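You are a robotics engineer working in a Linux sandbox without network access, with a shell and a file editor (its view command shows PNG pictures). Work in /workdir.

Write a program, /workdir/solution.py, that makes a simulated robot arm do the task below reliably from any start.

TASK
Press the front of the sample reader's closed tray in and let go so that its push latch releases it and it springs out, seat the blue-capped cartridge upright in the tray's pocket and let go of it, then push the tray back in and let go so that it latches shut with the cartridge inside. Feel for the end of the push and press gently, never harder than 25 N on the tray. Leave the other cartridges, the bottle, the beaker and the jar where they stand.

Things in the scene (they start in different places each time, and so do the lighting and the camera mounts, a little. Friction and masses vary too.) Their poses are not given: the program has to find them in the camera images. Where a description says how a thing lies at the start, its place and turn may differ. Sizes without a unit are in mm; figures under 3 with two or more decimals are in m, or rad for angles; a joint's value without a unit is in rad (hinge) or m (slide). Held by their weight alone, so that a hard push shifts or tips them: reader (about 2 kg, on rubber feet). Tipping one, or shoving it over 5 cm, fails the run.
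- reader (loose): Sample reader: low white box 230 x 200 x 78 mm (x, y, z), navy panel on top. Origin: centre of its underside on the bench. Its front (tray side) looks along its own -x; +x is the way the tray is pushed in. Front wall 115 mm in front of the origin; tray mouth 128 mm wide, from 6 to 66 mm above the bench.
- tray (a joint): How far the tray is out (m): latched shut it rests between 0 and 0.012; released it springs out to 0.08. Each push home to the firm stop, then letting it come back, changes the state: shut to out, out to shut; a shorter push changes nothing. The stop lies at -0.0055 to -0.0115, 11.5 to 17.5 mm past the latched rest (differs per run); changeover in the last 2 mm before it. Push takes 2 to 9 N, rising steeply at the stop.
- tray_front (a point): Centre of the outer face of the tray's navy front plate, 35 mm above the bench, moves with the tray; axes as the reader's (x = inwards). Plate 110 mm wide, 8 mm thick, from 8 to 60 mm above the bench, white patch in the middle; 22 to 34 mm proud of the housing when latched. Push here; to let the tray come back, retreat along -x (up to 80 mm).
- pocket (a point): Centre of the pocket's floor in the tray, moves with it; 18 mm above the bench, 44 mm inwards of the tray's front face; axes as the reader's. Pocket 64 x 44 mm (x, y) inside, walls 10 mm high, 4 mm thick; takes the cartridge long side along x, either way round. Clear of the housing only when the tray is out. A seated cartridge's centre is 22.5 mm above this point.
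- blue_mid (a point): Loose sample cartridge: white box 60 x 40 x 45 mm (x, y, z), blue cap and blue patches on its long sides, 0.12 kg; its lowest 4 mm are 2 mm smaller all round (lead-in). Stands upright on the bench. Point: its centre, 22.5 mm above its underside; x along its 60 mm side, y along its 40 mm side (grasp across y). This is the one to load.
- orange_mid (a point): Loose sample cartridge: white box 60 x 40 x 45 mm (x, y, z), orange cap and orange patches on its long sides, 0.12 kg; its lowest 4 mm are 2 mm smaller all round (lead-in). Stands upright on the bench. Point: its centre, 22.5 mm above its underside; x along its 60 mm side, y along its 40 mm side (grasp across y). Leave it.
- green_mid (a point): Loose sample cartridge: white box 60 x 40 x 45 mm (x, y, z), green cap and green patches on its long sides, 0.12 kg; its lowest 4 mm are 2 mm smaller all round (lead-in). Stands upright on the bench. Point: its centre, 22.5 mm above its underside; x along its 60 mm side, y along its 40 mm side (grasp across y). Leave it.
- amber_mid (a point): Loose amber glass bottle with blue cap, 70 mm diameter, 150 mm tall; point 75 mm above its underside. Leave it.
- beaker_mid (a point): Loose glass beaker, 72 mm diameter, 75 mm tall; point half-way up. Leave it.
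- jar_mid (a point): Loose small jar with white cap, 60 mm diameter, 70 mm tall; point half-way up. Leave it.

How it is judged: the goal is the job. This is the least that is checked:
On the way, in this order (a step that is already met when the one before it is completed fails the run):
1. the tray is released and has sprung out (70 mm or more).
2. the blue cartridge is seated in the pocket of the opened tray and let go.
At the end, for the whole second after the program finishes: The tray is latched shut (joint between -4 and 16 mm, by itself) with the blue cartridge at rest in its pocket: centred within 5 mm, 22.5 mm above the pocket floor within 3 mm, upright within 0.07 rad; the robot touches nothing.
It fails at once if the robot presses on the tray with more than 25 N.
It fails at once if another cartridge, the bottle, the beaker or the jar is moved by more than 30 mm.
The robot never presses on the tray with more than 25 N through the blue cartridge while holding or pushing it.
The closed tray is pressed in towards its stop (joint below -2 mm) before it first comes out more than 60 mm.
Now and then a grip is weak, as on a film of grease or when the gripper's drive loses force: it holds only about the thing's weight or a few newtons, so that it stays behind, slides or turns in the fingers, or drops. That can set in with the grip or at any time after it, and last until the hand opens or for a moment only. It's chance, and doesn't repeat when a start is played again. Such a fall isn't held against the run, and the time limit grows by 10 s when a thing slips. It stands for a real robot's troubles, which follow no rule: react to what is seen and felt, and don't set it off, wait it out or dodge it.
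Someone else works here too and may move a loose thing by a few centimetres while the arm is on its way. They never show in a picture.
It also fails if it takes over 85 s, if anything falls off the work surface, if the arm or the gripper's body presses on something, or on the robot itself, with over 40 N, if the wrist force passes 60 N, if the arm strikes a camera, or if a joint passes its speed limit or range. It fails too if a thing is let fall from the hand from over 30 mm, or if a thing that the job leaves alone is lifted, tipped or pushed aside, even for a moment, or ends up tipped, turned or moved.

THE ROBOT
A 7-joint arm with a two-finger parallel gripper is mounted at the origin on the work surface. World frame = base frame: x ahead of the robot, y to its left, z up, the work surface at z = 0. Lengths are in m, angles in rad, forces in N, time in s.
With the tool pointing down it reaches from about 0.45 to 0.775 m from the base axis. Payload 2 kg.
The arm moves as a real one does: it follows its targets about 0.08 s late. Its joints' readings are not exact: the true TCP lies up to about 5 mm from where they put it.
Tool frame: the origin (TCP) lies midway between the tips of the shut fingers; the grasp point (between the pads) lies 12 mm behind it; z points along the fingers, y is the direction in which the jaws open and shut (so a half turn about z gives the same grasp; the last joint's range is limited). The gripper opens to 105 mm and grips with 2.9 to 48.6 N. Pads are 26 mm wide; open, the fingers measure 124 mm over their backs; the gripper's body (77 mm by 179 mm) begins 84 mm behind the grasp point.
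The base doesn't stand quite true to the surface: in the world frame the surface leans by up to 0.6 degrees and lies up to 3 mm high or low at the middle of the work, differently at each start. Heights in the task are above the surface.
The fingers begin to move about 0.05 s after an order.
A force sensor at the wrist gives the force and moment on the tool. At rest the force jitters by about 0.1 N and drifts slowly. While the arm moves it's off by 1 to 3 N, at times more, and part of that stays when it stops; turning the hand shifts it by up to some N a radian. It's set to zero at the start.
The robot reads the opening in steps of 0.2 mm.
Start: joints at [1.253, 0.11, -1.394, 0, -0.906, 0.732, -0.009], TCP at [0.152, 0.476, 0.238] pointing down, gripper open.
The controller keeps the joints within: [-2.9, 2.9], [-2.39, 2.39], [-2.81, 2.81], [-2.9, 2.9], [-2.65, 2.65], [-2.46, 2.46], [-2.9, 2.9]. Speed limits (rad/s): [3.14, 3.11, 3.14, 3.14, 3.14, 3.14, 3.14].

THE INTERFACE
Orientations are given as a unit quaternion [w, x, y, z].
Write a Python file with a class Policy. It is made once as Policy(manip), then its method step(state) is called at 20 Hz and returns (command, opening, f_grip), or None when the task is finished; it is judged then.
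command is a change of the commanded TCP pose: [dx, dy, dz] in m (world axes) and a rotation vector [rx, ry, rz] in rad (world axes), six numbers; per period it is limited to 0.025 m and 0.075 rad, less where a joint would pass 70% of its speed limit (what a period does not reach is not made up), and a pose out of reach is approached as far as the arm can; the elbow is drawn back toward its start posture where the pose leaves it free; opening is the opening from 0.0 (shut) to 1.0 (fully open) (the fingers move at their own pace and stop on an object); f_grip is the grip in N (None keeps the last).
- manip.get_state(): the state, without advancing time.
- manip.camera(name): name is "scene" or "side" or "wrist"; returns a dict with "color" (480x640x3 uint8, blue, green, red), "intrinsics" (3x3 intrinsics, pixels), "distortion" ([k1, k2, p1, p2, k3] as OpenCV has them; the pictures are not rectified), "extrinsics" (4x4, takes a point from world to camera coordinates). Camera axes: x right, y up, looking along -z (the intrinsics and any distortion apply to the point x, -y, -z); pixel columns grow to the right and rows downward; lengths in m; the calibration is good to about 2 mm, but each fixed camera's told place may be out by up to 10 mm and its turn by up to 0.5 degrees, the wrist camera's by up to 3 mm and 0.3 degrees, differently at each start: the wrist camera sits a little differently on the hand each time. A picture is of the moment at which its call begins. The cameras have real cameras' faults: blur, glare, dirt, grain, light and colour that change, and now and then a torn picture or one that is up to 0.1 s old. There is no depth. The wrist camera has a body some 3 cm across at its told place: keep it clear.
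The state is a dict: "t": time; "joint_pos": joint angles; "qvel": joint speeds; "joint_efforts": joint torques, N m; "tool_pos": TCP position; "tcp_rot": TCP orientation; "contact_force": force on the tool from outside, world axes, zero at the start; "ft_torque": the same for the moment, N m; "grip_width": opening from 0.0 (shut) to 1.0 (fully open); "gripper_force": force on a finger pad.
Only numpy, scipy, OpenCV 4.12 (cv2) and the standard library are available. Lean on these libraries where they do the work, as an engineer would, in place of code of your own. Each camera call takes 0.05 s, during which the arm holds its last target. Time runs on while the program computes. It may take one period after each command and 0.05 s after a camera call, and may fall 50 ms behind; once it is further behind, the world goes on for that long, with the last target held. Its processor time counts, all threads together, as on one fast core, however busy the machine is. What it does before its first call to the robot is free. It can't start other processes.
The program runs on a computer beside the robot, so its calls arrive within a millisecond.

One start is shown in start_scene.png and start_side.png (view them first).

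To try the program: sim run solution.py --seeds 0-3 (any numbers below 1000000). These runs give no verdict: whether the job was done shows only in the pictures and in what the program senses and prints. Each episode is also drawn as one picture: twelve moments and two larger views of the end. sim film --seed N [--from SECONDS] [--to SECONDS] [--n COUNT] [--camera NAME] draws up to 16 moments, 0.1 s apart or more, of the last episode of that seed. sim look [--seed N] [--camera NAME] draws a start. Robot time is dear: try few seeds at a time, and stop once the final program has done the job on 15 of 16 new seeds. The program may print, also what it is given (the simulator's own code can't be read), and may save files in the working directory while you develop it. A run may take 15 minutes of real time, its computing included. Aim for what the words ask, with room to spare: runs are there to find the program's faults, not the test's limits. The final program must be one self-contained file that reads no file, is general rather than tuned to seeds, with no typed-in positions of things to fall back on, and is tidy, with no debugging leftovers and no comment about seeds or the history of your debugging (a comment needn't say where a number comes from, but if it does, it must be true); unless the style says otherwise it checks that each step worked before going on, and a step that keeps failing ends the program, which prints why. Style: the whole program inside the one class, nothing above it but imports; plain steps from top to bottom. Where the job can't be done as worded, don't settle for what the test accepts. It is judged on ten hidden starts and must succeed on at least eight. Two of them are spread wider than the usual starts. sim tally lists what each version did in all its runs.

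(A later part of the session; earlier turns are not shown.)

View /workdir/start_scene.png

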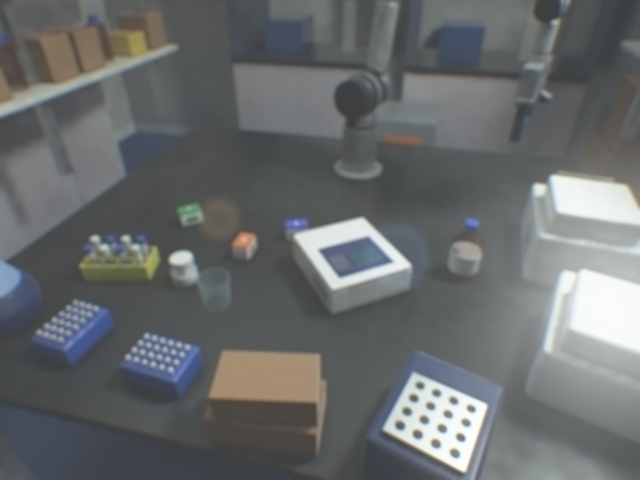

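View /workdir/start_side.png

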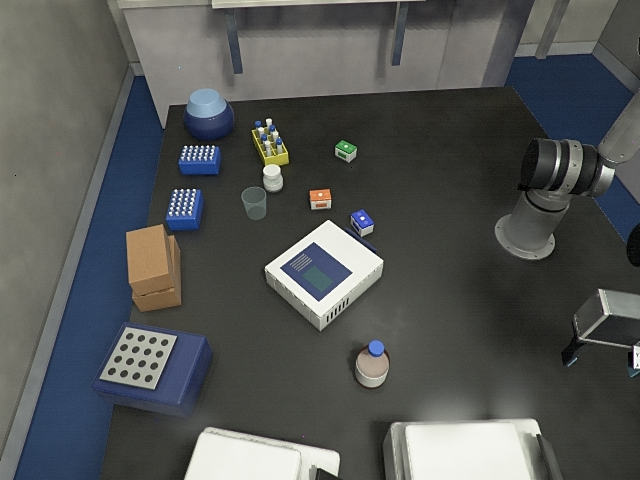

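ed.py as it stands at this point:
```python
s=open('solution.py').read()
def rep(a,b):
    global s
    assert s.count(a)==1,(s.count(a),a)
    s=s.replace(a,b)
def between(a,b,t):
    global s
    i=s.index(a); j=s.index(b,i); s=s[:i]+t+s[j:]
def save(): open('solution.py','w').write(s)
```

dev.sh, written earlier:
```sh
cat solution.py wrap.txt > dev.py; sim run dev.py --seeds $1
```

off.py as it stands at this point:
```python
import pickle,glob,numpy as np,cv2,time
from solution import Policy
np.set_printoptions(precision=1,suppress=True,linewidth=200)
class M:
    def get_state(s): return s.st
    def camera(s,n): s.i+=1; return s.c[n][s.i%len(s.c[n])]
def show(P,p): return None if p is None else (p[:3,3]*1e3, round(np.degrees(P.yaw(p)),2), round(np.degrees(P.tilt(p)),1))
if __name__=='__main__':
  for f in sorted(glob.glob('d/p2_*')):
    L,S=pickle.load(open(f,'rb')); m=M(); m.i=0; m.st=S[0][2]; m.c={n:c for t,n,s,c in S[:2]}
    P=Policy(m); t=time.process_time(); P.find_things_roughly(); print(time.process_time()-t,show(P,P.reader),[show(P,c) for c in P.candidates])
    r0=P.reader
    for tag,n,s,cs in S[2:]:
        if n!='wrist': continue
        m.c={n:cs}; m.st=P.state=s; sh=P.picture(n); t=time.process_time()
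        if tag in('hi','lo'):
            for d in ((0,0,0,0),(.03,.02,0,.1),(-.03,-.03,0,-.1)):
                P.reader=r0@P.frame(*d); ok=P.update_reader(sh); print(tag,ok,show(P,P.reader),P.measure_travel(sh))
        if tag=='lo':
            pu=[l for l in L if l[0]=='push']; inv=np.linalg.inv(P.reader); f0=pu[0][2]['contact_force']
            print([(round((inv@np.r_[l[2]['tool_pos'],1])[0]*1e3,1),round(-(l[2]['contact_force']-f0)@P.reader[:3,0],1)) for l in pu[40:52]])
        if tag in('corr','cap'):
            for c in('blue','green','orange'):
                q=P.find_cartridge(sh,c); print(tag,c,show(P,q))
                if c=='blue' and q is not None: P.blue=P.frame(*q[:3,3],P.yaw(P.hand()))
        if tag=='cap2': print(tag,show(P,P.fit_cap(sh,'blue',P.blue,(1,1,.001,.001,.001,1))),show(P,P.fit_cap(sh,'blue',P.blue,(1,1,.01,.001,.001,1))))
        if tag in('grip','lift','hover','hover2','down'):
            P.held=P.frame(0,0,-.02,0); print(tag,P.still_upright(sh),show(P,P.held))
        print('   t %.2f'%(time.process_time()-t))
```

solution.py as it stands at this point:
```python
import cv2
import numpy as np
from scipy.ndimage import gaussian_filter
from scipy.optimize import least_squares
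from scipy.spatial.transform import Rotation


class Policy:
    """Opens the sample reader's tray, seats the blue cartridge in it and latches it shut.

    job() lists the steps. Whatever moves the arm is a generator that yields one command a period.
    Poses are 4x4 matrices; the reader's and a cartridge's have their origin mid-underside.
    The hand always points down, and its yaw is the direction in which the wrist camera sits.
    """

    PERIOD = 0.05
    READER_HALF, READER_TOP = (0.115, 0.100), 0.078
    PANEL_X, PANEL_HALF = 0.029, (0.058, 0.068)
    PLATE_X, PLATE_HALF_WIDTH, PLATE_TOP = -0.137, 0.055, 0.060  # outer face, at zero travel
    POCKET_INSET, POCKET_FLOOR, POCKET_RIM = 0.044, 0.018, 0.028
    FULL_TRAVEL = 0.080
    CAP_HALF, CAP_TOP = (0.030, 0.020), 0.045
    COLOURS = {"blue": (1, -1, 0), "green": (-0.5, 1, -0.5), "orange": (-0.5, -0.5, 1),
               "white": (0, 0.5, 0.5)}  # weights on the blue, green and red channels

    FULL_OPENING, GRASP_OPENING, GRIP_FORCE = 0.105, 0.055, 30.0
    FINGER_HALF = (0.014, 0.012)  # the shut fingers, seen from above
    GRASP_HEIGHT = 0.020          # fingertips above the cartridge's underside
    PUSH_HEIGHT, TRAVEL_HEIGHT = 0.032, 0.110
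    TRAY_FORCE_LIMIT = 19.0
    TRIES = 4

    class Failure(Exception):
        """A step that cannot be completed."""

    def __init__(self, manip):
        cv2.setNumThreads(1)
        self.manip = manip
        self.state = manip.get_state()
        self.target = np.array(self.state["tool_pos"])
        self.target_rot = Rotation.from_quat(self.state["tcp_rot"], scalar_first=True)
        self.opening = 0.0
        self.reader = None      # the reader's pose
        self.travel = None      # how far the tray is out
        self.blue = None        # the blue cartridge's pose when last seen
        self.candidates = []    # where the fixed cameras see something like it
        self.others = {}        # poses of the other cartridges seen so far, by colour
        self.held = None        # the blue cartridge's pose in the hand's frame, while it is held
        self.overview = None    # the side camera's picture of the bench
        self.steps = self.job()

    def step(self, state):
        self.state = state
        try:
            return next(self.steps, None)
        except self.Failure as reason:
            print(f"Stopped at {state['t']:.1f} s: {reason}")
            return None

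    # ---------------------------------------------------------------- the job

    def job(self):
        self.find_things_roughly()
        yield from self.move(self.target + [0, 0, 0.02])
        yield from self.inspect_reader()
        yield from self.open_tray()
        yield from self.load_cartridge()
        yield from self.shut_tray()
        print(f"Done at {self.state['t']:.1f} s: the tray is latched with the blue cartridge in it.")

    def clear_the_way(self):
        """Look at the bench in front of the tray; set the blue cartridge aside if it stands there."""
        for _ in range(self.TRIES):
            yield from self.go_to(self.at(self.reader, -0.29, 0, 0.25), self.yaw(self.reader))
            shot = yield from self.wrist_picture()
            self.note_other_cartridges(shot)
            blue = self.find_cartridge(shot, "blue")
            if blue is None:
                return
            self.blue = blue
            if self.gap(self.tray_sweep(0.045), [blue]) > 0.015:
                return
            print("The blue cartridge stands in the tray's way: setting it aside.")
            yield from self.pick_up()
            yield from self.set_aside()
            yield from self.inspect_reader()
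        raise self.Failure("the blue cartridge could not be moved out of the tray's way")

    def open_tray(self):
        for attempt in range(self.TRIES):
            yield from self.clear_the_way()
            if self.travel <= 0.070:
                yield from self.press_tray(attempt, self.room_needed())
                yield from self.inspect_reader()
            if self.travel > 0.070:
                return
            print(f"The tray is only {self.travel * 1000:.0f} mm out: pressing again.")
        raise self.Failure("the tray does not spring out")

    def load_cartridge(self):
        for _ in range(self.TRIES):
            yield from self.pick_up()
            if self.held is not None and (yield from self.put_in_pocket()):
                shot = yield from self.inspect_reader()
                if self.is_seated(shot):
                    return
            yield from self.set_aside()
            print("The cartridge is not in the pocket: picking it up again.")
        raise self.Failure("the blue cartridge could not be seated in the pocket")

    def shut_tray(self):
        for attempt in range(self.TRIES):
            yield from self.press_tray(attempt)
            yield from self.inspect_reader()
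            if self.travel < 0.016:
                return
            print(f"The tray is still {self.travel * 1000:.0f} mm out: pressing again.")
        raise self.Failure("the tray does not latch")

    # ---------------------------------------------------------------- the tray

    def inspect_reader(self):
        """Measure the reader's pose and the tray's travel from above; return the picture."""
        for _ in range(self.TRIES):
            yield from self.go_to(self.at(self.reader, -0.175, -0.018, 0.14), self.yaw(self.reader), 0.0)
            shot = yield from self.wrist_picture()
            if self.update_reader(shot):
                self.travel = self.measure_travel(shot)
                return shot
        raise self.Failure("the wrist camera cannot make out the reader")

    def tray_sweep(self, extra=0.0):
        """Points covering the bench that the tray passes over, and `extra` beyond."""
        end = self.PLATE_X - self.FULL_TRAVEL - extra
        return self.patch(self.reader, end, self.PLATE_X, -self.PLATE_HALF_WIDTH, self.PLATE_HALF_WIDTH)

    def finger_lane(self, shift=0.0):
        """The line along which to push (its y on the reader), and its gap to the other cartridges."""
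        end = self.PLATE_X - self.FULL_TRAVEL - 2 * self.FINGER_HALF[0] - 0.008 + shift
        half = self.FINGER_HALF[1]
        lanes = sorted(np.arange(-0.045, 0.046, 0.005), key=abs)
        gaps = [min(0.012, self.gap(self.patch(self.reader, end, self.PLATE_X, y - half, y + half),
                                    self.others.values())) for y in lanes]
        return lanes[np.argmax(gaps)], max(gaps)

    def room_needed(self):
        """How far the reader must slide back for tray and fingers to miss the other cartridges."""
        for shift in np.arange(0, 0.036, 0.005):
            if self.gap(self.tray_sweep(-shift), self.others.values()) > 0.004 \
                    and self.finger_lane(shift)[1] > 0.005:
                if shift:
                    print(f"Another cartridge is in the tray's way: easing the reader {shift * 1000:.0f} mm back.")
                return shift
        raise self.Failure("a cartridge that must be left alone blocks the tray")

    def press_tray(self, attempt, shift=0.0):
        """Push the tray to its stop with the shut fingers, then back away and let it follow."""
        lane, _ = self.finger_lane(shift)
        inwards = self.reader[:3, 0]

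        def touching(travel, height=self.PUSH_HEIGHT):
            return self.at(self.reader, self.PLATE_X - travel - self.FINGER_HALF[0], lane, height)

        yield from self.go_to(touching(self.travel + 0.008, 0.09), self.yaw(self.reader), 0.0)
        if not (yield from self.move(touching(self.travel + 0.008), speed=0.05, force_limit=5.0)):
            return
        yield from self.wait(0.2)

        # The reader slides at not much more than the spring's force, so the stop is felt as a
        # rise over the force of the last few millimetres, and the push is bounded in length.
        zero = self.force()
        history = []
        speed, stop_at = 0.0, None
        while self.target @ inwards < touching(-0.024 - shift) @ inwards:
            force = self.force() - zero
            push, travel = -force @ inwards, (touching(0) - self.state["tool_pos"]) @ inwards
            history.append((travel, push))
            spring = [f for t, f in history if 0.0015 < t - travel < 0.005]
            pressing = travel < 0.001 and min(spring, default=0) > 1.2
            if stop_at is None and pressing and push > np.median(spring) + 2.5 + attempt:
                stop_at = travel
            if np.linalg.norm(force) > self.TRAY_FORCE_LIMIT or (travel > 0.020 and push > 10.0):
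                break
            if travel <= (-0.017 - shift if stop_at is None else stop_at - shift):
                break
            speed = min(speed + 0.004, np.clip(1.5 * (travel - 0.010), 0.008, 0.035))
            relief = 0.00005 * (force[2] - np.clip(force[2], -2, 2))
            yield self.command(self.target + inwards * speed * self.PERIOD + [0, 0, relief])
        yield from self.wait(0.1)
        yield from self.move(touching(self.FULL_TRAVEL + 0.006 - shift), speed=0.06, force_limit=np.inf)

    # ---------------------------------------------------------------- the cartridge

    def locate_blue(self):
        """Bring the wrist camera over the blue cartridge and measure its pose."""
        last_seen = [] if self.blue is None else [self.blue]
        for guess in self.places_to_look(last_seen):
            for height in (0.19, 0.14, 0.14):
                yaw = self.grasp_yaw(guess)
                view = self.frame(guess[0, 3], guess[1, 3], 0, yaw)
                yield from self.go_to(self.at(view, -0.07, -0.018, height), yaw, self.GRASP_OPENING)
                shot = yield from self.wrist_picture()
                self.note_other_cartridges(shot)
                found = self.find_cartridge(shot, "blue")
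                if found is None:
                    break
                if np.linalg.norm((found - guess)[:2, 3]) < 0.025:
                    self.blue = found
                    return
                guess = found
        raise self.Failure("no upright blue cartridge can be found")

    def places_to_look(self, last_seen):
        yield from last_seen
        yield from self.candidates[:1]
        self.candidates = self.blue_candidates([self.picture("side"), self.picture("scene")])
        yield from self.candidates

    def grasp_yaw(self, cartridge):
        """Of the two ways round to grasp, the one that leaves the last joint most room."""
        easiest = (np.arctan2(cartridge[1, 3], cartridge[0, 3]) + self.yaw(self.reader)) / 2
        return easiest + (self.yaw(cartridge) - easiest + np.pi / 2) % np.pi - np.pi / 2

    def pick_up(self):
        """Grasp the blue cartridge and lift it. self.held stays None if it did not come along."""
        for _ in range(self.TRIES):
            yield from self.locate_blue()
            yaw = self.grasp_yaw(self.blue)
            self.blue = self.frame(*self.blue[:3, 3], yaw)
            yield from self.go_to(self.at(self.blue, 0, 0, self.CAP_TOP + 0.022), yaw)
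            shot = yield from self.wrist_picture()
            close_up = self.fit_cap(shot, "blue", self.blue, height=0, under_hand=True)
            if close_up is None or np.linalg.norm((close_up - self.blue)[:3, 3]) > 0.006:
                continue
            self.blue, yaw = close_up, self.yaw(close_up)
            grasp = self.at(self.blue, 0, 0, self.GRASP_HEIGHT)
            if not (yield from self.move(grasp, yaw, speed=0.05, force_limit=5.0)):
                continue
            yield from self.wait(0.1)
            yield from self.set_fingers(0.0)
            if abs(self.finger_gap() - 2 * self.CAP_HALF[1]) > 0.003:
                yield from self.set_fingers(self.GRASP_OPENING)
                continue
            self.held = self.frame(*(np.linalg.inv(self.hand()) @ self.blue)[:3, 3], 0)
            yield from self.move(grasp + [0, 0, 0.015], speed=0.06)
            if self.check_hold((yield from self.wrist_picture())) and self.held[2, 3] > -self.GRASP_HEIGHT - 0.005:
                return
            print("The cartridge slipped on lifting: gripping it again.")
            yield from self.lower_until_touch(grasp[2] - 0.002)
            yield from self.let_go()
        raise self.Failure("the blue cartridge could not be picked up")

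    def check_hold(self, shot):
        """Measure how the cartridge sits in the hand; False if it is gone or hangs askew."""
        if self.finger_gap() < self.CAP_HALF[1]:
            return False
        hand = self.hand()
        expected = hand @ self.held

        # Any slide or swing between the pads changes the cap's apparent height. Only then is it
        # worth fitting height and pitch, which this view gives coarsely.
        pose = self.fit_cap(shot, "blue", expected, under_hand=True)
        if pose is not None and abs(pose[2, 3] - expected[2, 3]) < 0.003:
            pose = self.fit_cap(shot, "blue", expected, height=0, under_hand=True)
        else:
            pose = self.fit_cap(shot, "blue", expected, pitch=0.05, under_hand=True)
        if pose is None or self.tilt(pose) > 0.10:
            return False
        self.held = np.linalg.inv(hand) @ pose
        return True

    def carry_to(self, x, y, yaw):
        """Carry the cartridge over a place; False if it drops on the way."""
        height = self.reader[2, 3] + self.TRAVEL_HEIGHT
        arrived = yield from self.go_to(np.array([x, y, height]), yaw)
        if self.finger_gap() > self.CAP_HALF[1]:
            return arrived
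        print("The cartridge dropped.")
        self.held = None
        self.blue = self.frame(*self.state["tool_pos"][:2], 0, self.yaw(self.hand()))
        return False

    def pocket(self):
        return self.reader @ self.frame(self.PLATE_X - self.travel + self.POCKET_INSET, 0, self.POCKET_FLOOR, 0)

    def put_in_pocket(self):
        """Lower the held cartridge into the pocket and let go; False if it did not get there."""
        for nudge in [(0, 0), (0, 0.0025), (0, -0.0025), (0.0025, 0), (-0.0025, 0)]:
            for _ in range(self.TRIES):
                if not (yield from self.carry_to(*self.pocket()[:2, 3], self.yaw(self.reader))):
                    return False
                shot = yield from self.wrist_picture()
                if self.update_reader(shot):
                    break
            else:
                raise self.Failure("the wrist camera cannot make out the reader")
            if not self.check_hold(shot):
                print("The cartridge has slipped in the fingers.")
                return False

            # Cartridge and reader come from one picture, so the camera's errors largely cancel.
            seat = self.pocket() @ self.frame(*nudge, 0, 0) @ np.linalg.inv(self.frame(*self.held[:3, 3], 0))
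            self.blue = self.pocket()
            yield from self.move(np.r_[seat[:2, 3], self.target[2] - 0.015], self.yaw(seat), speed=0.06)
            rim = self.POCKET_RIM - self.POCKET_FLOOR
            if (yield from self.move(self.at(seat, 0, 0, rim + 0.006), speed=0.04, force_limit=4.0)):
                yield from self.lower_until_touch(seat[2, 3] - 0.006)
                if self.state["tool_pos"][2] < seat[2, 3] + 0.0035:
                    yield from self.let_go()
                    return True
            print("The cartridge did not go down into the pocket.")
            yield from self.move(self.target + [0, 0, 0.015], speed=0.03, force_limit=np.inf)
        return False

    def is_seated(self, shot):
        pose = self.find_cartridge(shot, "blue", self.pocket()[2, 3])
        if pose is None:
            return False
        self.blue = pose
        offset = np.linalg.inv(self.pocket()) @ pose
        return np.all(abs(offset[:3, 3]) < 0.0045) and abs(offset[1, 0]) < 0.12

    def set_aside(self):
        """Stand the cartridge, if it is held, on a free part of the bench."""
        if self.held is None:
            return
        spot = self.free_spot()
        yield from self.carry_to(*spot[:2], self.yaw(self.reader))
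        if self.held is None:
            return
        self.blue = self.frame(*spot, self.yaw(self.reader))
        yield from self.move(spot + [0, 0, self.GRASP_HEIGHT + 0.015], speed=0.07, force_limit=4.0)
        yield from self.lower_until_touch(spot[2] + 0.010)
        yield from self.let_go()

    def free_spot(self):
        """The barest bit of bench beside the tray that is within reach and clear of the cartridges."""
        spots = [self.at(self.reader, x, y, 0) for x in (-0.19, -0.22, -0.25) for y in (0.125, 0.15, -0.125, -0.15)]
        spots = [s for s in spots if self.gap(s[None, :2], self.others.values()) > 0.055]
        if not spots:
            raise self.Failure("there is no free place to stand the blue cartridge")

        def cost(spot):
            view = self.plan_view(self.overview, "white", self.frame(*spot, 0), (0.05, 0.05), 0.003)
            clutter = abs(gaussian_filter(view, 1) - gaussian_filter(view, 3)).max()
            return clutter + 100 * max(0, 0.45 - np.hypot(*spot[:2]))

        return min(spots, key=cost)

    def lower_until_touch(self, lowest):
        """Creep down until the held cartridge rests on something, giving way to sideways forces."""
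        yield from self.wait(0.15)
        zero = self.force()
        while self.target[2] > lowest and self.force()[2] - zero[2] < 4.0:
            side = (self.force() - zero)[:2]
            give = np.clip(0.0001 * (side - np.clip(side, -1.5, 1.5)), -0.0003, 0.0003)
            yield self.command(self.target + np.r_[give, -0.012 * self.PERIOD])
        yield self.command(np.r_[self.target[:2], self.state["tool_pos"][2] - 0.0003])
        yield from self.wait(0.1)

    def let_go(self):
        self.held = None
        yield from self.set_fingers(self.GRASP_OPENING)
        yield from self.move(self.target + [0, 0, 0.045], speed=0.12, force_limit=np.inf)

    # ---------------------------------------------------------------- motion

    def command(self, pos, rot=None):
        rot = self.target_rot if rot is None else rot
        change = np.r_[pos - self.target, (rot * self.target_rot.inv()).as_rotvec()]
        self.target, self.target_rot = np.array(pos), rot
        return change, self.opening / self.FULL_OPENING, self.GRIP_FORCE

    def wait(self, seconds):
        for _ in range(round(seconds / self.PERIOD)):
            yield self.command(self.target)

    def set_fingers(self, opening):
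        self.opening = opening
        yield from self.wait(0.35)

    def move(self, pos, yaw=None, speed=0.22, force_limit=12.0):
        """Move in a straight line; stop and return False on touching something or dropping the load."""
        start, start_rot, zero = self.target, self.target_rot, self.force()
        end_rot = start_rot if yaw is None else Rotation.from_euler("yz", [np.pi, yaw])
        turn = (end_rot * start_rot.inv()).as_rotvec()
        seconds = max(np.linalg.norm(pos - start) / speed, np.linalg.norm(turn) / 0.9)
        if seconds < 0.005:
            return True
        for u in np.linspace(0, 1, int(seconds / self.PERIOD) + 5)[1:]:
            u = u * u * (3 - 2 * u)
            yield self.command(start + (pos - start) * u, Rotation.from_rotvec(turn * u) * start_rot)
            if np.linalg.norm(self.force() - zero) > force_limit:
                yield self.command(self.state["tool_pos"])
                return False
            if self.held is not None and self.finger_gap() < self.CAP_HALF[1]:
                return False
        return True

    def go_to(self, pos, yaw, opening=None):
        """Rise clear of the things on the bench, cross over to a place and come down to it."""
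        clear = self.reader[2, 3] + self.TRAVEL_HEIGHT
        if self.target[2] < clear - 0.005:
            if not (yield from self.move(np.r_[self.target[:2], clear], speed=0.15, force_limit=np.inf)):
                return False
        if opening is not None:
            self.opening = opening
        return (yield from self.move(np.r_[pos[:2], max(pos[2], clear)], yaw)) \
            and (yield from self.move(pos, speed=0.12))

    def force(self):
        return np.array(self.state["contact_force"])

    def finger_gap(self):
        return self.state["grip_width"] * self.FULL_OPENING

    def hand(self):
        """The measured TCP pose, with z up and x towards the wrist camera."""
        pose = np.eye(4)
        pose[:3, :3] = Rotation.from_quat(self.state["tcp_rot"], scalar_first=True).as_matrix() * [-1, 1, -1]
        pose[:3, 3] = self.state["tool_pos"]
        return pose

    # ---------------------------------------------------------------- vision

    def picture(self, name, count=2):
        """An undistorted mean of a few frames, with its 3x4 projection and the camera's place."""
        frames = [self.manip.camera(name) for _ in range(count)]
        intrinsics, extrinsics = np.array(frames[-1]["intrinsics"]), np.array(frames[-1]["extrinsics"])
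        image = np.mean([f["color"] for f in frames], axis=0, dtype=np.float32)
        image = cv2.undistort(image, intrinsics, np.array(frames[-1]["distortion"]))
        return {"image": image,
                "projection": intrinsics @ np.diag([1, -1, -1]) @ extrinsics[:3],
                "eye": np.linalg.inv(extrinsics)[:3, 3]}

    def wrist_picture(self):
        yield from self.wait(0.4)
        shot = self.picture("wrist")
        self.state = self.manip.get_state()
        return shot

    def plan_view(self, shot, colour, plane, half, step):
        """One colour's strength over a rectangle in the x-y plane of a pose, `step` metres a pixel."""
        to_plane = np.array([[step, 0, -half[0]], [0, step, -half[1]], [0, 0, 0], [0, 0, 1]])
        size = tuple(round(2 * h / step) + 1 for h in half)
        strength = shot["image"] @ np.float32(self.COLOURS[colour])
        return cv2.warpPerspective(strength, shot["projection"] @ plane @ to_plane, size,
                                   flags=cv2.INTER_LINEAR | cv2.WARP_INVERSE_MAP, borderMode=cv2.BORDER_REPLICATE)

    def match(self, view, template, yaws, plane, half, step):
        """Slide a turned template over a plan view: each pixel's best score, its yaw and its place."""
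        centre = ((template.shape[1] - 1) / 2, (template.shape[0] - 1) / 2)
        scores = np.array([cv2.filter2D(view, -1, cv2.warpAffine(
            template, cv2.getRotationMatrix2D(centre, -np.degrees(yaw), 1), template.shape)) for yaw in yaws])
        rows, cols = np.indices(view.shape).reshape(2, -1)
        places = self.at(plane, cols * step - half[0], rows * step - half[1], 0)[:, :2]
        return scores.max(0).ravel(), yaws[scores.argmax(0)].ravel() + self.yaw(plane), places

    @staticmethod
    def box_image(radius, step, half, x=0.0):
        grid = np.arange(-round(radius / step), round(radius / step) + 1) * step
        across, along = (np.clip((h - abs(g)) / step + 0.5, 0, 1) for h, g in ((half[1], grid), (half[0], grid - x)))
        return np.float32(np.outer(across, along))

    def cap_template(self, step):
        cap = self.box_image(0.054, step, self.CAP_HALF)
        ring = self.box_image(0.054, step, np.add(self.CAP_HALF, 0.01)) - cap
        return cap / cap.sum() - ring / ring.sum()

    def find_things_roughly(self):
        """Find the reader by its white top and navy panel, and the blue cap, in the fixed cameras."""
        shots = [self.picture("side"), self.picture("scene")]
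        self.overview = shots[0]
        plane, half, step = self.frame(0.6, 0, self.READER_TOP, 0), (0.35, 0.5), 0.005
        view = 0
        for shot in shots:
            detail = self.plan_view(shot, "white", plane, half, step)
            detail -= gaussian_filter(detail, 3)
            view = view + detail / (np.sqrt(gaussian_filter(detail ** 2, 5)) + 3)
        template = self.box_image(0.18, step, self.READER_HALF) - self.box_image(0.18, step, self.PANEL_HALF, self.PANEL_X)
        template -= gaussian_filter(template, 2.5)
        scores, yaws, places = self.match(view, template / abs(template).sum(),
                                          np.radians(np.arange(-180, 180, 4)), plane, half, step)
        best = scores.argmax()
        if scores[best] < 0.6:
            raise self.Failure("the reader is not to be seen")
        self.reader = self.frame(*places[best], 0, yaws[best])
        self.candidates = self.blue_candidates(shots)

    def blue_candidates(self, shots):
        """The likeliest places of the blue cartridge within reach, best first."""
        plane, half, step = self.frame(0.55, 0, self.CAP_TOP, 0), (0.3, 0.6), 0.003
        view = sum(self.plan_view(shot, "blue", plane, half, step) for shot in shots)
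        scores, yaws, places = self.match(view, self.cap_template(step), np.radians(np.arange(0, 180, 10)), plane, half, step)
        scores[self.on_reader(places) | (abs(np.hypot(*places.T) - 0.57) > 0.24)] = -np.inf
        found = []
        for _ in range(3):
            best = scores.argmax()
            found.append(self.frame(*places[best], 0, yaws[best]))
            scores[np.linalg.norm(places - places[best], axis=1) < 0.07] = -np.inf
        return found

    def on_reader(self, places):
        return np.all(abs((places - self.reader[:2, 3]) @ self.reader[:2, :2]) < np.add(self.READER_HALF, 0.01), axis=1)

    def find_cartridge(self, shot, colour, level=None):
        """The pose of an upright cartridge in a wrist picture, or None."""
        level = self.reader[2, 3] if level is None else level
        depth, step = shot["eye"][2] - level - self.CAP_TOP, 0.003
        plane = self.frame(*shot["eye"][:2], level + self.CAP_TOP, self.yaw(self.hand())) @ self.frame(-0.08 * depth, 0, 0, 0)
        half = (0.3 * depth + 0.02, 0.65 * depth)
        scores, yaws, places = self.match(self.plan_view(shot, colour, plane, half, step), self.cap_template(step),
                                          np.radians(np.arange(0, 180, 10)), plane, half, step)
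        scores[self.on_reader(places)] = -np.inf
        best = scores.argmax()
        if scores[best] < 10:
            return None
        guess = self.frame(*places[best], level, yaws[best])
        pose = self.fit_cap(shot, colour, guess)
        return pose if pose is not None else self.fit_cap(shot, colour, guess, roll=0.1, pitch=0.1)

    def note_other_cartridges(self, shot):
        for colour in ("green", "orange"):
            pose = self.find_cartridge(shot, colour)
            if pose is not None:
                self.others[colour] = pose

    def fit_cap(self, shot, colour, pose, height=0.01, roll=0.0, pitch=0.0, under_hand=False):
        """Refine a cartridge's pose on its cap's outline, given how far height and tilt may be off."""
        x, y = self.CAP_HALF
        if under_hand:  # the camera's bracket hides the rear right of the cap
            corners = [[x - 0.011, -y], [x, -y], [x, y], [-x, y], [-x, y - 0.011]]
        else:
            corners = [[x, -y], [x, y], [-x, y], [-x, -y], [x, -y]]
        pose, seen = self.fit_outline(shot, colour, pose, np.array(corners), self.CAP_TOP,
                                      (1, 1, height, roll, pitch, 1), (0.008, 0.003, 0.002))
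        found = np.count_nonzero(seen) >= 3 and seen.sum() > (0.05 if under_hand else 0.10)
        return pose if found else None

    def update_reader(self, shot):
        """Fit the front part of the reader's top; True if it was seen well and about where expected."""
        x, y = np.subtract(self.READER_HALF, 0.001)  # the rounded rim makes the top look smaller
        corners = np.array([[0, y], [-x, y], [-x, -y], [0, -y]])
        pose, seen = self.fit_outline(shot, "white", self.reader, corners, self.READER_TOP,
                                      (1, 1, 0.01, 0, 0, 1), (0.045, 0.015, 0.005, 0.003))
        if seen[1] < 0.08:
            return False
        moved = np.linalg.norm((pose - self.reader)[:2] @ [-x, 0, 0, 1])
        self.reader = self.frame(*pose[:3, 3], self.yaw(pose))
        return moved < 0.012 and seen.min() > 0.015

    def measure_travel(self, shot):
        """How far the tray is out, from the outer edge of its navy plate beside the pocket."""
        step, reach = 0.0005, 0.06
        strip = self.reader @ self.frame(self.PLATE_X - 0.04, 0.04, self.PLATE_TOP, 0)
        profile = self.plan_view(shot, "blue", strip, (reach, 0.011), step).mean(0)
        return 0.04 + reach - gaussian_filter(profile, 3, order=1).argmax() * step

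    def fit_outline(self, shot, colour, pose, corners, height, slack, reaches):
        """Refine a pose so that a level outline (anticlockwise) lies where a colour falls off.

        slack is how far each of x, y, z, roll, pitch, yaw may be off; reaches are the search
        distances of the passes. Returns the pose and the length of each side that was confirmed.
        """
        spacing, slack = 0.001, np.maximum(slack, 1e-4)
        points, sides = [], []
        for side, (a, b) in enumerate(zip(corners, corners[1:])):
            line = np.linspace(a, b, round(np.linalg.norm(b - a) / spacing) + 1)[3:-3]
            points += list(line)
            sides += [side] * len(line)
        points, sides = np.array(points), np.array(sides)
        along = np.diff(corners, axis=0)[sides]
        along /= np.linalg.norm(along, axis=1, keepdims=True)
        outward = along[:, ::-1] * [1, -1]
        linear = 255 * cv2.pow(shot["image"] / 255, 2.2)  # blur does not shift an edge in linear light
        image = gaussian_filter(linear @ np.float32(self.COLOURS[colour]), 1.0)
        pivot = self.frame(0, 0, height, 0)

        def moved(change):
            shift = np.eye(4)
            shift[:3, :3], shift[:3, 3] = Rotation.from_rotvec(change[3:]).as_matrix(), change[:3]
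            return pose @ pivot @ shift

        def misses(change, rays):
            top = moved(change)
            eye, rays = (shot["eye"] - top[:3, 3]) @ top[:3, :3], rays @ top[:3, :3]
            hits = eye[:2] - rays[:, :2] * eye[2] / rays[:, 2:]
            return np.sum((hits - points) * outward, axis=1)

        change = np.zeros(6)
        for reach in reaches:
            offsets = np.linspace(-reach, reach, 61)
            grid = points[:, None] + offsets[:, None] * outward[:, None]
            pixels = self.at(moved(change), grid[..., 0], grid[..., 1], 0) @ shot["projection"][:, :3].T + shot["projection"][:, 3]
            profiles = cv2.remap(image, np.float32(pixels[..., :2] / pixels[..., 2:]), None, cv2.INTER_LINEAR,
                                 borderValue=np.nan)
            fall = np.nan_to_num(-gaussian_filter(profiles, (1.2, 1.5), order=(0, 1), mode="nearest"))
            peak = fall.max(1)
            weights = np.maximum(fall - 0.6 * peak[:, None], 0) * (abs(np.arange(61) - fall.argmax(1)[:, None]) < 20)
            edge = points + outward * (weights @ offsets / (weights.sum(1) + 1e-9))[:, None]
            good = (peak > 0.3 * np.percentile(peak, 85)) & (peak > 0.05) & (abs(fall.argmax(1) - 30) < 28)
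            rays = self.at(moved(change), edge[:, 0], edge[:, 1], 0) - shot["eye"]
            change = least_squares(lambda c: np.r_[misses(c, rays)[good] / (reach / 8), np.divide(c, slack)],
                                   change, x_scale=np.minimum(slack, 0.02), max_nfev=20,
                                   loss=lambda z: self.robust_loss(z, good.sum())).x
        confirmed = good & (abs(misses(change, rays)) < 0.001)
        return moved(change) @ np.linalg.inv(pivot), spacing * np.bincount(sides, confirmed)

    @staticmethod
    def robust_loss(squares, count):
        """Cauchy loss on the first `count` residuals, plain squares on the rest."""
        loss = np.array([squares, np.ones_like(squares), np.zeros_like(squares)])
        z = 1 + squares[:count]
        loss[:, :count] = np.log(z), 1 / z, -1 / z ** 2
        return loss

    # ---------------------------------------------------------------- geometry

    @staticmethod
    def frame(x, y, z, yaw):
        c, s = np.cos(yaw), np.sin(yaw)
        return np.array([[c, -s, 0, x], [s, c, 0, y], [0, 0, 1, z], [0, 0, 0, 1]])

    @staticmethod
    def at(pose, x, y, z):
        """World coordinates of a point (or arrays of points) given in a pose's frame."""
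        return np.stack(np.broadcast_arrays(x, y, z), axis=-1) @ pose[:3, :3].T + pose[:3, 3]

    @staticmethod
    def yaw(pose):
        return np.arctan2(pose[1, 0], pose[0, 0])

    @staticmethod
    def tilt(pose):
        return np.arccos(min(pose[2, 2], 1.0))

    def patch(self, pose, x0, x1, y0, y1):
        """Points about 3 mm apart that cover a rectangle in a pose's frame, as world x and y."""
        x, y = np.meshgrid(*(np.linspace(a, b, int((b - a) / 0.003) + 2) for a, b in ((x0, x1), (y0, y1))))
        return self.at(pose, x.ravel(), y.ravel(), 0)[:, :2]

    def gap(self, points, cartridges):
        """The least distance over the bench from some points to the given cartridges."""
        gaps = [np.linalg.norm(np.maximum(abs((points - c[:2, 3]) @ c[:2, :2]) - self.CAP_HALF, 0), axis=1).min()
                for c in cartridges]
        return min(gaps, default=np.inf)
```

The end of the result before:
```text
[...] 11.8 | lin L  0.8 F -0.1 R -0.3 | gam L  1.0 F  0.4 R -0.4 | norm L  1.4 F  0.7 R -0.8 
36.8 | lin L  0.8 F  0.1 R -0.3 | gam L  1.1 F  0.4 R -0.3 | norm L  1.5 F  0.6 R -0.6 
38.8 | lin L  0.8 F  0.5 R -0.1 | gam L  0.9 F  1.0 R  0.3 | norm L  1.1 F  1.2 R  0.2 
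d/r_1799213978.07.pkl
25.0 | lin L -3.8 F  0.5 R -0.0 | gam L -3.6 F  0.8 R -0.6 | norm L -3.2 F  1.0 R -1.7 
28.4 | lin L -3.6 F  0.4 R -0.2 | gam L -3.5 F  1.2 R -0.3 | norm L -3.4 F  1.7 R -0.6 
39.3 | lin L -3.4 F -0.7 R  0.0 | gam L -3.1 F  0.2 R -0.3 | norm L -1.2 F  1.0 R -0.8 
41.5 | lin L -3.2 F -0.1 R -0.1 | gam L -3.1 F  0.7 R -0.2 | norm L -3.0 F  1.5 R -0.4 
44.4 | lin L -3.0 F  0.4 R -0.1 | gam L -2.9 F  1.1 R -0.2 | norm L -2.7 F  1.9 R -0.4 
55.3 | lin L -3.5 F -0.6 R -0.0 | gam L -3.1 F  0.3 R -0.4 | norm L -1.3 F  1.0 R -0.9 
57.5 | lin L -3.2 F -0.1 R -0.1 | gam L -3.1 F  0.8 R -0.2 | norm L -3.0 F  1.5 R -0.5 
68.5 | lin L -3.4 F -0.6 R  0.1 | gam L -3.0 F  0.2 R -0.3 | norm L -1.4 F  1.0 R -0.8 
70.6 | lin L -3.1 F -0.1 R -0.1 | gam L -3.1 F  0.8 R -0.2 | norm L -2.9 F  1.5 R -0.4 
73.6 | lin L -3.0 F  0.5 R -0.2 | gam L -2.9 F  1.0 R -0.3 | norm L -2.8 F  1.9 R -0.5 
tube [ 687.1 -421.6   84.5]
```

```bash
cd /workdir; python3 - <<'E'
from ed import *
rep('''        self.overview = None''','''        self.held_edges = None  # where its cap's edges showed when it was grasped
        self.overview = None''')
between('    def load_cartridge','    def shut_tray','''    def load_cartridge(self):
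        for _ in range(self.TRIES):
            from_bench = yield from self.pick_up()
            if from_bench:  # picked off anything else it may be askew, and is stood straight first
                yield from self.put_in_pocket()
            if self.held is not None:
                yield from self.set_aside()
            if self.is_seated((yield from self.inspect_reader())):
                return
            print("The cartridge is not in the pocket: picking it up again.")
        raise self.Failure("the blue cartridge could not be seated in the pocket")

''')
between('    def pick_up','    def is_seated','''    def pick_up(self):
        """Grasp the blue cartridge and lift it a little; return whether it stood on the bench."""
        for _ in range(self.TRIES):
            yield from self.locate_blue()
            yaw = self.grasp_yaw(self.blue)
            self.blue = self.frame(*self.blue[:3, 3], yaw)
            yield from self.go_to(self.at(self.blue, 0, 0, self.CAP_TOP + 0.022), yaw)
            edges = self.cap_edges((yield from self.wrist_picture()), self.blue)
            if not np.all(abs(edges) < 0.0045):
                print("The cartridge is no longer where it was seen.")
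                continue
            grasp = self.at(self.blue, 0, edges[0], self.GRASP_HEIGHT)
            if not (yield from self.move(grasp, speed=0.05, force_limit=5.0)):
                print("The fingers touched something on the way down.")
                continue
            yield from self.wait(0.1)
            yield from self.set_fingers(0.0)

            # The pads centre the cartridge sideways; the camera shows where that is in its own view.
            held = self.frame(*(np.linalg.inv(self.hand()) @ self.blue)[:3, 3], 0)
            shot = yield from self.wrist_picture(settle=0.1)
            held[1, 3] += self.cap_edges(shot, self.hand() @ held)[0]
            if np.isnan(held[1, 3]) or abs(self.finger_gap() - 2 * self.CAP_HALF[1]) > 0.003:
                print("The fingers did not close on the cartridge.")
                yield from self.let_go()
                continue
            self.held, self.held_edges = held, self.cap_edges(shot, self.hand() @ held)
            yield from self.move(grasp + [0, 0, 0.015], speed=0.05)
            if self.slide_in_hand((yield from self.wrist_picture(settle=0.25))) == 0:
                return self.blue[2, 3] < self.reader[2, 3] + 0.012
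            print("The cartridge slipped on lifting: gripping it again.")
            if self.finger_gap() > self.CAP_HALF[1]:
                yield from self.lower_until_touch(grasp[2])
            yield from self.let_go()
        raise self.Failure("the blue cartridge could not be picked up")

    def slide_in_hand(self, shot):
        """How far the cartridge has slid straight down between the pads; None if it is gone or askew."""
        pose = self.hand() @ self.held
        _, front, rear = self.cap_edges(shot, pose) - self.held_edges
        eye = np.linalg.solve(pose, np.r_[shot["eye"], 1])
        front_rate, rear_rate = (eye[0] - np.array([1, -1]) * self.CAP_HALF[0]) / (eye[2] - self.CAP_TOP)
        slide = rear / rear_rate if rear > 0.0017 else 0
        straight = abs(front - slide * front_rate - 0.0005) < 0.002 and rear > -0.0017
        return slide if straight and self.finger_gap() > self.CAP_HALF[1] else None

    def carry_to(self, x, y):
        """Carry the cartridge over a place, square to the reader; False if it does not get there."""
        height = self.reader[2, 3] + self.TRAVEL_HEIGHT
        arrived = yield from self.go_to(np.array([x, y, height]), self.yaw(self.reader))
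        if self.finger_gap() > self.CAP_HALF[1]:
            return arrived
        print("The cartridge dropped.")
        self.held = None
        self.blue = self.frame(*self.state["tool_pos"][:2], 0, self.yaw(self.hand()))
        return False

    def pocket(self):
        travel = self.FULL_TRAVEL if self.travel > self.FULL_TRAVEL - 0.003 else self.travel
        return self.reader @ self.frame(self.PLATE_X - travel + self.POCKET_INSET, 0, self.POCKET_FLOOR, 0)

    def put_in_pocket(self):
        """Lower the held cartridge into the pocket and let go. It stays in the hand if it will not go in."""
        for nudge in [(0, 0), (0.0025, 0), (-0.0025, 0), (0, 0.0025), (0, -0.0025)]:
            for _ in range(self.TRIES):
                if not (yield from self.carry_to(*self.pocket()[:2, 3])):
                    return
                shot = yield from self.wrist_picture()
                if self.update_reader(shot):
                    break
            else:
                raise self.Failure("the wrist camera cannot make out the reader")
            slide = self.slide_in_hand(shot)
            if slide is None:
                print("The cartridge has slipped in the fingers.")
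                return

            # Cartridge and reader are both placed by the wrist camera, so its errors largely cancel.
            self.blue = self.pocket()
            seat = self.at(self.blue, *(np.r_[nudge, slide] - self.held[:3, 3]))
            above_rim = seat + [0, 0, self.POCKET_RIM - self.POCKET_FLOOR + 0.006]
            yield from self.move(np.r_[seat[:2], self.target[2] - 0.015], self.yaw(self.blue), speed=0.06)
            if (yield from self.move(above_rim, speed=0.03, force_limit=4.0)):
                yield from self.lower_until_touch(seat[2] - 0.005)
                if self.state["tool_pos"][2] < seat[2] + 0.004:
                    yield from self.let_go()
                    return
            print("The cartridge did not go down into the pocket.")
            yield from self.move(self.target + [0, 0, 0.015], speed=0.03, force_limit=np.inf)

''')
rep("abs(offset[:3, 3]) < 0.0045)","abs(offset[:3, 3]) < (0.005, 0.0045, 0.004))")
between('''        """Stand the cartridge, if''','        self.blue = self.frame(*spot','''        """Stand the held cartridge on a free part of the bench."""
        spot = self.free_spot()
        if not (yield from self.carry_to(*spot[:2])):
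            if self.held is None:
                return
            raise self.Failure("the hand ran into something while carrying the cartridge")
''')
rep("self.GRASP_HEIGHT + 0.015], speed=0.07","self.GRASP_HEIGHT + 0.012], speed=0.06")
rep("zero[2] < 4.0:","zero[2] < 3.0:")
rep("-0.012 * self.PERIOD","-0.010 * self.PERIOD")
rep('''    def wrist_picture(self):
        yield from self.wait(0.4)''','''    def wrist_picture(self, settle=0.4):
        yield from self.wait(settle)''')
between('    def fit_cap','    def update_reader','''    def fit_cap(self, shot, colour, pose, tilt):
        """Refine a cartridge's pose on its cap's outline, allowing some tilt; None if it does not fit."""
        corners = np.array([[1, -1], [1, 1], [-1, 1], [-1, -1], [1, -1]]) * self.CAP_HALF
        pose, seen = self.fit_outline(shot, colour, pose, corners, self.CAP_TOP,
                                      (1, 1, 0.01, tilt, tilt, 1), (0.008, 0.003, 0.002))
        return pose if np.count_nonzero(seen > 0.008) >= 3 and seen.sum() > 0.09 else None

    def cap_edges(self, shot, pose):
        """How far the left (along y), front and rear (along x) edges of the blue cap lie from a pose's.

        These are the parts that the camera's bracket leaves in view under the hand. NaN if unseen.
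        """
        x, y = self.CAP_HALF
        left = self.blue_edge(shot, pose @ self.frame(0, y, self.CAP_TOP, np.pi / 2), 0.009, 0.022)
        pose = pose @ self.frame(0, np.nan_to_num(left), self.CAP_TOP, 0)
        front = self.blue_edge(shot, pose @ self.frame(x, 0, 0, 0), 0.012, 0.016)
        rear = -self.blue_edge(shot, pose @ self.frame(-x, y - 0.0045, 0, np.pi), 0.012, 0.0025)
        return np.array([left, front, rear])

    def blue_edge(self, shot, plane, reach, half_length):
        """Where along a pose's x axis blue gives way to something else; NaN if it does not."""
        step = 0.00025
        bench = np.median(shot["image"][:240:8, ::8] @ np.float32(self.COLOURS["blue"]))
        profile = np.maximum(self.plan_view(shot, "blue", plane, (reach, half_length), step).mean(0), bench)
        fall = -gaussian_filter(profile, 3, order=1, mode="nearest")
        if fall.max() < 0.3:
            return np.nan
        index = np.arange(len(fall))
        weights = np.maximum(fall - 0.6 * fall.max(), 0) * (abs(index - fall.argmax()) < 10)
        return np.average(index, weights=weights) * step - reach

''')
rep('''        pose = self.fit_cap(shot, colour, guess)
        return pose if pose is not None else self.fit_cap(shot, colour, guess, roll=0.1, pitch=0.1)''','''        pose = self.fit_cap(shot, colour, guess, tilt=0)
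        return pose if pose is not None else self.fit_cap(shot, colour, guess, tilt=0.1)''')
between('        step, reach = 0.0005, 0.06','    def fit_outline','''        midway = self.FULL_TRAVEL / 2
        strip = self.reader @ self.frame(self.PLATE_X - midway, 0.04, self.PLATE_TOP, np.pi)
        return midway + self.blue_edge(shot, strip, midway + 0.008, 0.011)

''')
rep('''                self.travel = self.measure_travel(shot)
                return shot
''','''                self.travel = self.measure_travel(shot)
                if not np.isnan(self.travel):
                    return shot
''')
rep("np.median(spring) + 2.5 + attempt","np.median(spring) + 2.0 + attempt")
rep('''            relief = 0.00005 * (force[2] - np.clip(force[2], -2, 2))
            yield self.command(self.target + inwards * speed * self.PERIOD + [0, 0, relief])
''','''            drag_down = 0.6 * push if travel < 0.020 else 0.0  # helps the reader's feet to grip
            goal = self.target + inwards * speed * self.PERIOD + [0, 0, 0.00004 * (force[2] - drag_down)]
            goal[2] = np.clip(goal[2], level - 0.005, level + 0.005)
            yield self.command(goal)
''')
rep("        zero = self.force()\n        history = []","        zero, level = self.force(), self.target[2]\n        history = []")
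between('''    @staticmethod
    def tilt''','    def patch','')
save()
s=open('wrap.txt').read()
i=s.index('    def check_hold'); j=s.index('    def lower_until')
s=s[:i]+'''    def slide_in_hand(s,shot):
        r=super().slide_in_hand(shot); s.p('hold',r,sh(s,s.held),'ref',(s.held_edges*1e3).round(1),'d',((s.cap_edges(shot,s.hand()@s.held)-s.held_edges)*1e3).round(1),'F %.1f'%s.state['gripper_force']); return r
'''+s[j:]
s=s.replace("np.degrees(P.tilt(p))","np.degrees(np.arccos(min(1,p[2,2])))")
open('wrap.txt','w').write(s)
E
sh dev.sh 31,0,5,18
```

```text
seed 31: ran (57.23 s, 0.78 s of it while the program computed)
  peaks (forces smoothed over 0.04 s; joint_speed as a share of its limit): {'wrist_N': 10.8, 'joint_speed': 0.31}; upsets: ['blue was moved 18 mm at 15.2 s']
  printed:
    5.7 reader [699.3 -44.3   5.2] y41.9 t0.0 travel 3.6
    15.4 press lane -0 min travel -12.2 push [7.4 7.4 7.3 8.1 8.4 8.8 8.9 8.7 5.5] fz 5.5 others {'green': [463.0, -181.0], 'orange': [625.0, -251.0]}
    17.1 reader [699.6 -43.9   5. ] y41.8 t0.0 travel 75.0
    19.7 blue [ 552.9 -429.3    3.3] y-64.2 t0.0
    24.1 hold 0 [  0.1  -3.8 -20.4] y0.0 t0.0 ref [ 0.   0.9 -0.8] d [0.1 0.1 0.4] F 29.9
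    27.6 hold 0 [  0.1  -3.8 -20.4] y0.0 t0.0 ref [ 0.   0.9 -0.8] d [ 0.2 -0.4  0.8] F 29.9
    30.7 touch above lowest 14.1 maxF [1.2 0.4 5.6]
    The cartridge did not go down into the pocket.
    32.6 hold 0 [  0.1  -3.8 -20.4] y0.0 t0.0 ref [ 0.   0.9 -0.8] d [0.2 0.1 1. ] F 29.9
    35.7 touch above lowest 14.4 maxF [1.  0.4 4.9]
    The cartridge did not go down into the pocket.
    37.6 hold 0 [  0.1  -3.8 -20.4] y0.0 t0.0 ref [ 0.   0.9 -0.8] d [ 0.3 -0.2  0.9] F 29.9
    41.7 touch above lowest 4.4 maxF [2.6 1.4 6.5]
    43.8 reader [699.5 -44.    5.1] y41.8 t0.0 travel 74.8
    43.8 seated True [-3.5  1.1 -2.7] y0.2 t0.0
    54.1 press lane -0 min travel -12.3 push [ 7.4  7.3  7.6  7.7 10.1  8.3  8.4  8.2  5. ] fz 3.9 others {'green': [463.0, -181.0], 'orange': [625.0, -251.0]}
    55.9 reader [700.  -43.7   5. ] y41.9 t0.0 travel 3.3
    Done at 55.9 s: the tray is latched with the blue cartridge in it.
    d/r_1799214135.56.pkl
seed 0: ran (30.28 s, 1.03 s of it while the program computed)
  peaks (forces smoothed over 0.04 s; joint_speed as a share of its limit): {'wrist_N': 12.2, 'joint_speed': 0.24}
  printed:
    4.1 reader [663.3 106.4   8.4] y29.2 t0.0 travel 3.7
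    14.4 press lane -0 min travel -14.1 push [6.4 6.6 6.5 7.3 9.  9.6 9.6 9.6 5.4] fz 6.9 others {'green': [481.0, -213.0], 'orange': [479.0, -188.0]}
    16.1 reader [663.5 106.5   8.3] y29.1 t0.0 travel 78.6
    17.4 blue [ 618.2 -108.1   19.4] y0.2 t0.0
    The cartridge is no longer where it was seen.
    20.7 blue [ 618.2 -108.2   18.9] y0.0 t0.0
    The cartridge is no longer where it was seen.
    24.0 blue [ 618.1 -108.5   18.7] y0.4 t0.0
    The cartridge is no longer where it was seen.
    27.2 blue [ 617.7 -108.3   22.2] y0.2 t0.0
    The cartridge is no longer where it was seen.
    Stopped at 28.8 s: the blue cartridge could not be picked up
    d/r_1799214120.14.pkl
seed 5: ran (44.2 s, 0.65 s of it while the program computed)
  peaks (forces smoothed over 0.04 s; joint_speed as a share of its limit): {'wrist_N': 13.1, 'joint_speed': 0.22}
  printed:
    3.9 reader [668.6 222.    2.4] y36.7 t0.0 travel 8.6
    13.3 press lane -0 min travel -5.7 push [6.1 6.3 6.5 6.7 7.9 9.3 9.6 9.6 6.7] fz 7.4 others {}
    15.0 reader [668.6 222.3   2.3] y36.7 t0.0 travel 79.7
    17.6 blue [ 563.  -284.1   -1.5] y31.3 t0.0
    22.1 hold 0 [ -0.2  -1.8 -20.4] y0.0 t0.0 ref [-0.   0.6 -1.1] d [-0.1  0.2  0.3] F 30.0
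    25.2 hold 0 [ -0.2  -1.8 -20.4] y0.0 t0.0 ref [-0.   0.6 -1.1] d [-0.1  0.3  0.6] F 30.0
    29.3 touch above lowest 4.5 maxF [1.5 0.8 8.5]
    31.4 reader [668.5 222.1   2.4] y36.7 t0.0 travel 79.6
    31.4 seated True [-0.3  0.5 -0.7] y-0.0 t0.0
    41.1 press lane -0 min travel -5.8 push [ 6.9  6.8  6.9  7.5  9.4 10.4 10.5 10.5  4.6] fz 7.4 others {'green': [535.0, -336.0], 'orange': [482.0, -241.0]}
    42.8 reader [668.6 222.2   2.3] y36.7 t0.0 travel 8.6
    Done at 42.8 s: the tray is latched with the blue cartridge in it.
    d/r_1799214128.23.pkl
seed 18: ran (46.31 s, 0.86 s of it while the program computed)
  peaks (forces smoothed over 0.04 s; joint_speed as a share of its limit): {'wrist_N': 12.95, 'joint_speed': 0.28}; upsets: ['blue was moved 35 mm at 17.0 s']
  printed:
    4.1 reader [568.2  63.2   6.8] y30.7 t0.0 travel 6.7
    14.6 press lane -0 min travel -13.1 push [ 7.   7.   7.   8.5  9.9 10.1 10.2 10.   5.3] fz 5.8 others {'orange': [449.0, -180.0]}
    16.3 reader [568.   63.3   6.8] y30.8 t0.0 travel 78.5
    19.4 blue [ 490.1 -285.1    5.4] y50.7 t0.0
    23.7 hold 0 [  0.1  -1.5 -20.4] y0.0 t0.0 ref [-0.   0.1 -0.9] d [0.  0.1 0.2] F 29.9
    26.3 hold 0 [  0.1  -1.5 -20.4] y0.0 t0.0 ref [-0.   0.1 -0.9] d [-0.3  0.6  0.4] F 29.9
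    30.4 touch above lowest 3.2 maxF [1.6 0.9 9.5]
    32.5 reader [568.   63.2   6.7] y30.7 t0.0 travel 78.6
    32.5 seated True [-0.3  0.5 -1.2] y0.1 t0.0
    43.2 press lane -0 min travel -13.4 push [ 6.9  7.   6.9  8.4 10.4 10.7 10.7 10.3  4.7] fz 5.1 others {'orange': [452.0, -183.0]}
    44.9 reader [568.   63.4   6.7] y30.7 t0.0 travel 6.9
    Done at 44.9 s: the tray is latched with the blue cartridge in it.
    d/r_1799214130.62.pkl
seed 0 drawn, picture: /workdir/pics/film_15_0.png
seed 5 drawn, picture: /workdir/pics/film_15_5.png
seed 18 drawn, picture: /workdir/pics/film_15_18.png
seed 31 drawn, picture: /workdir/pics/film_15_31.png
4 run
```

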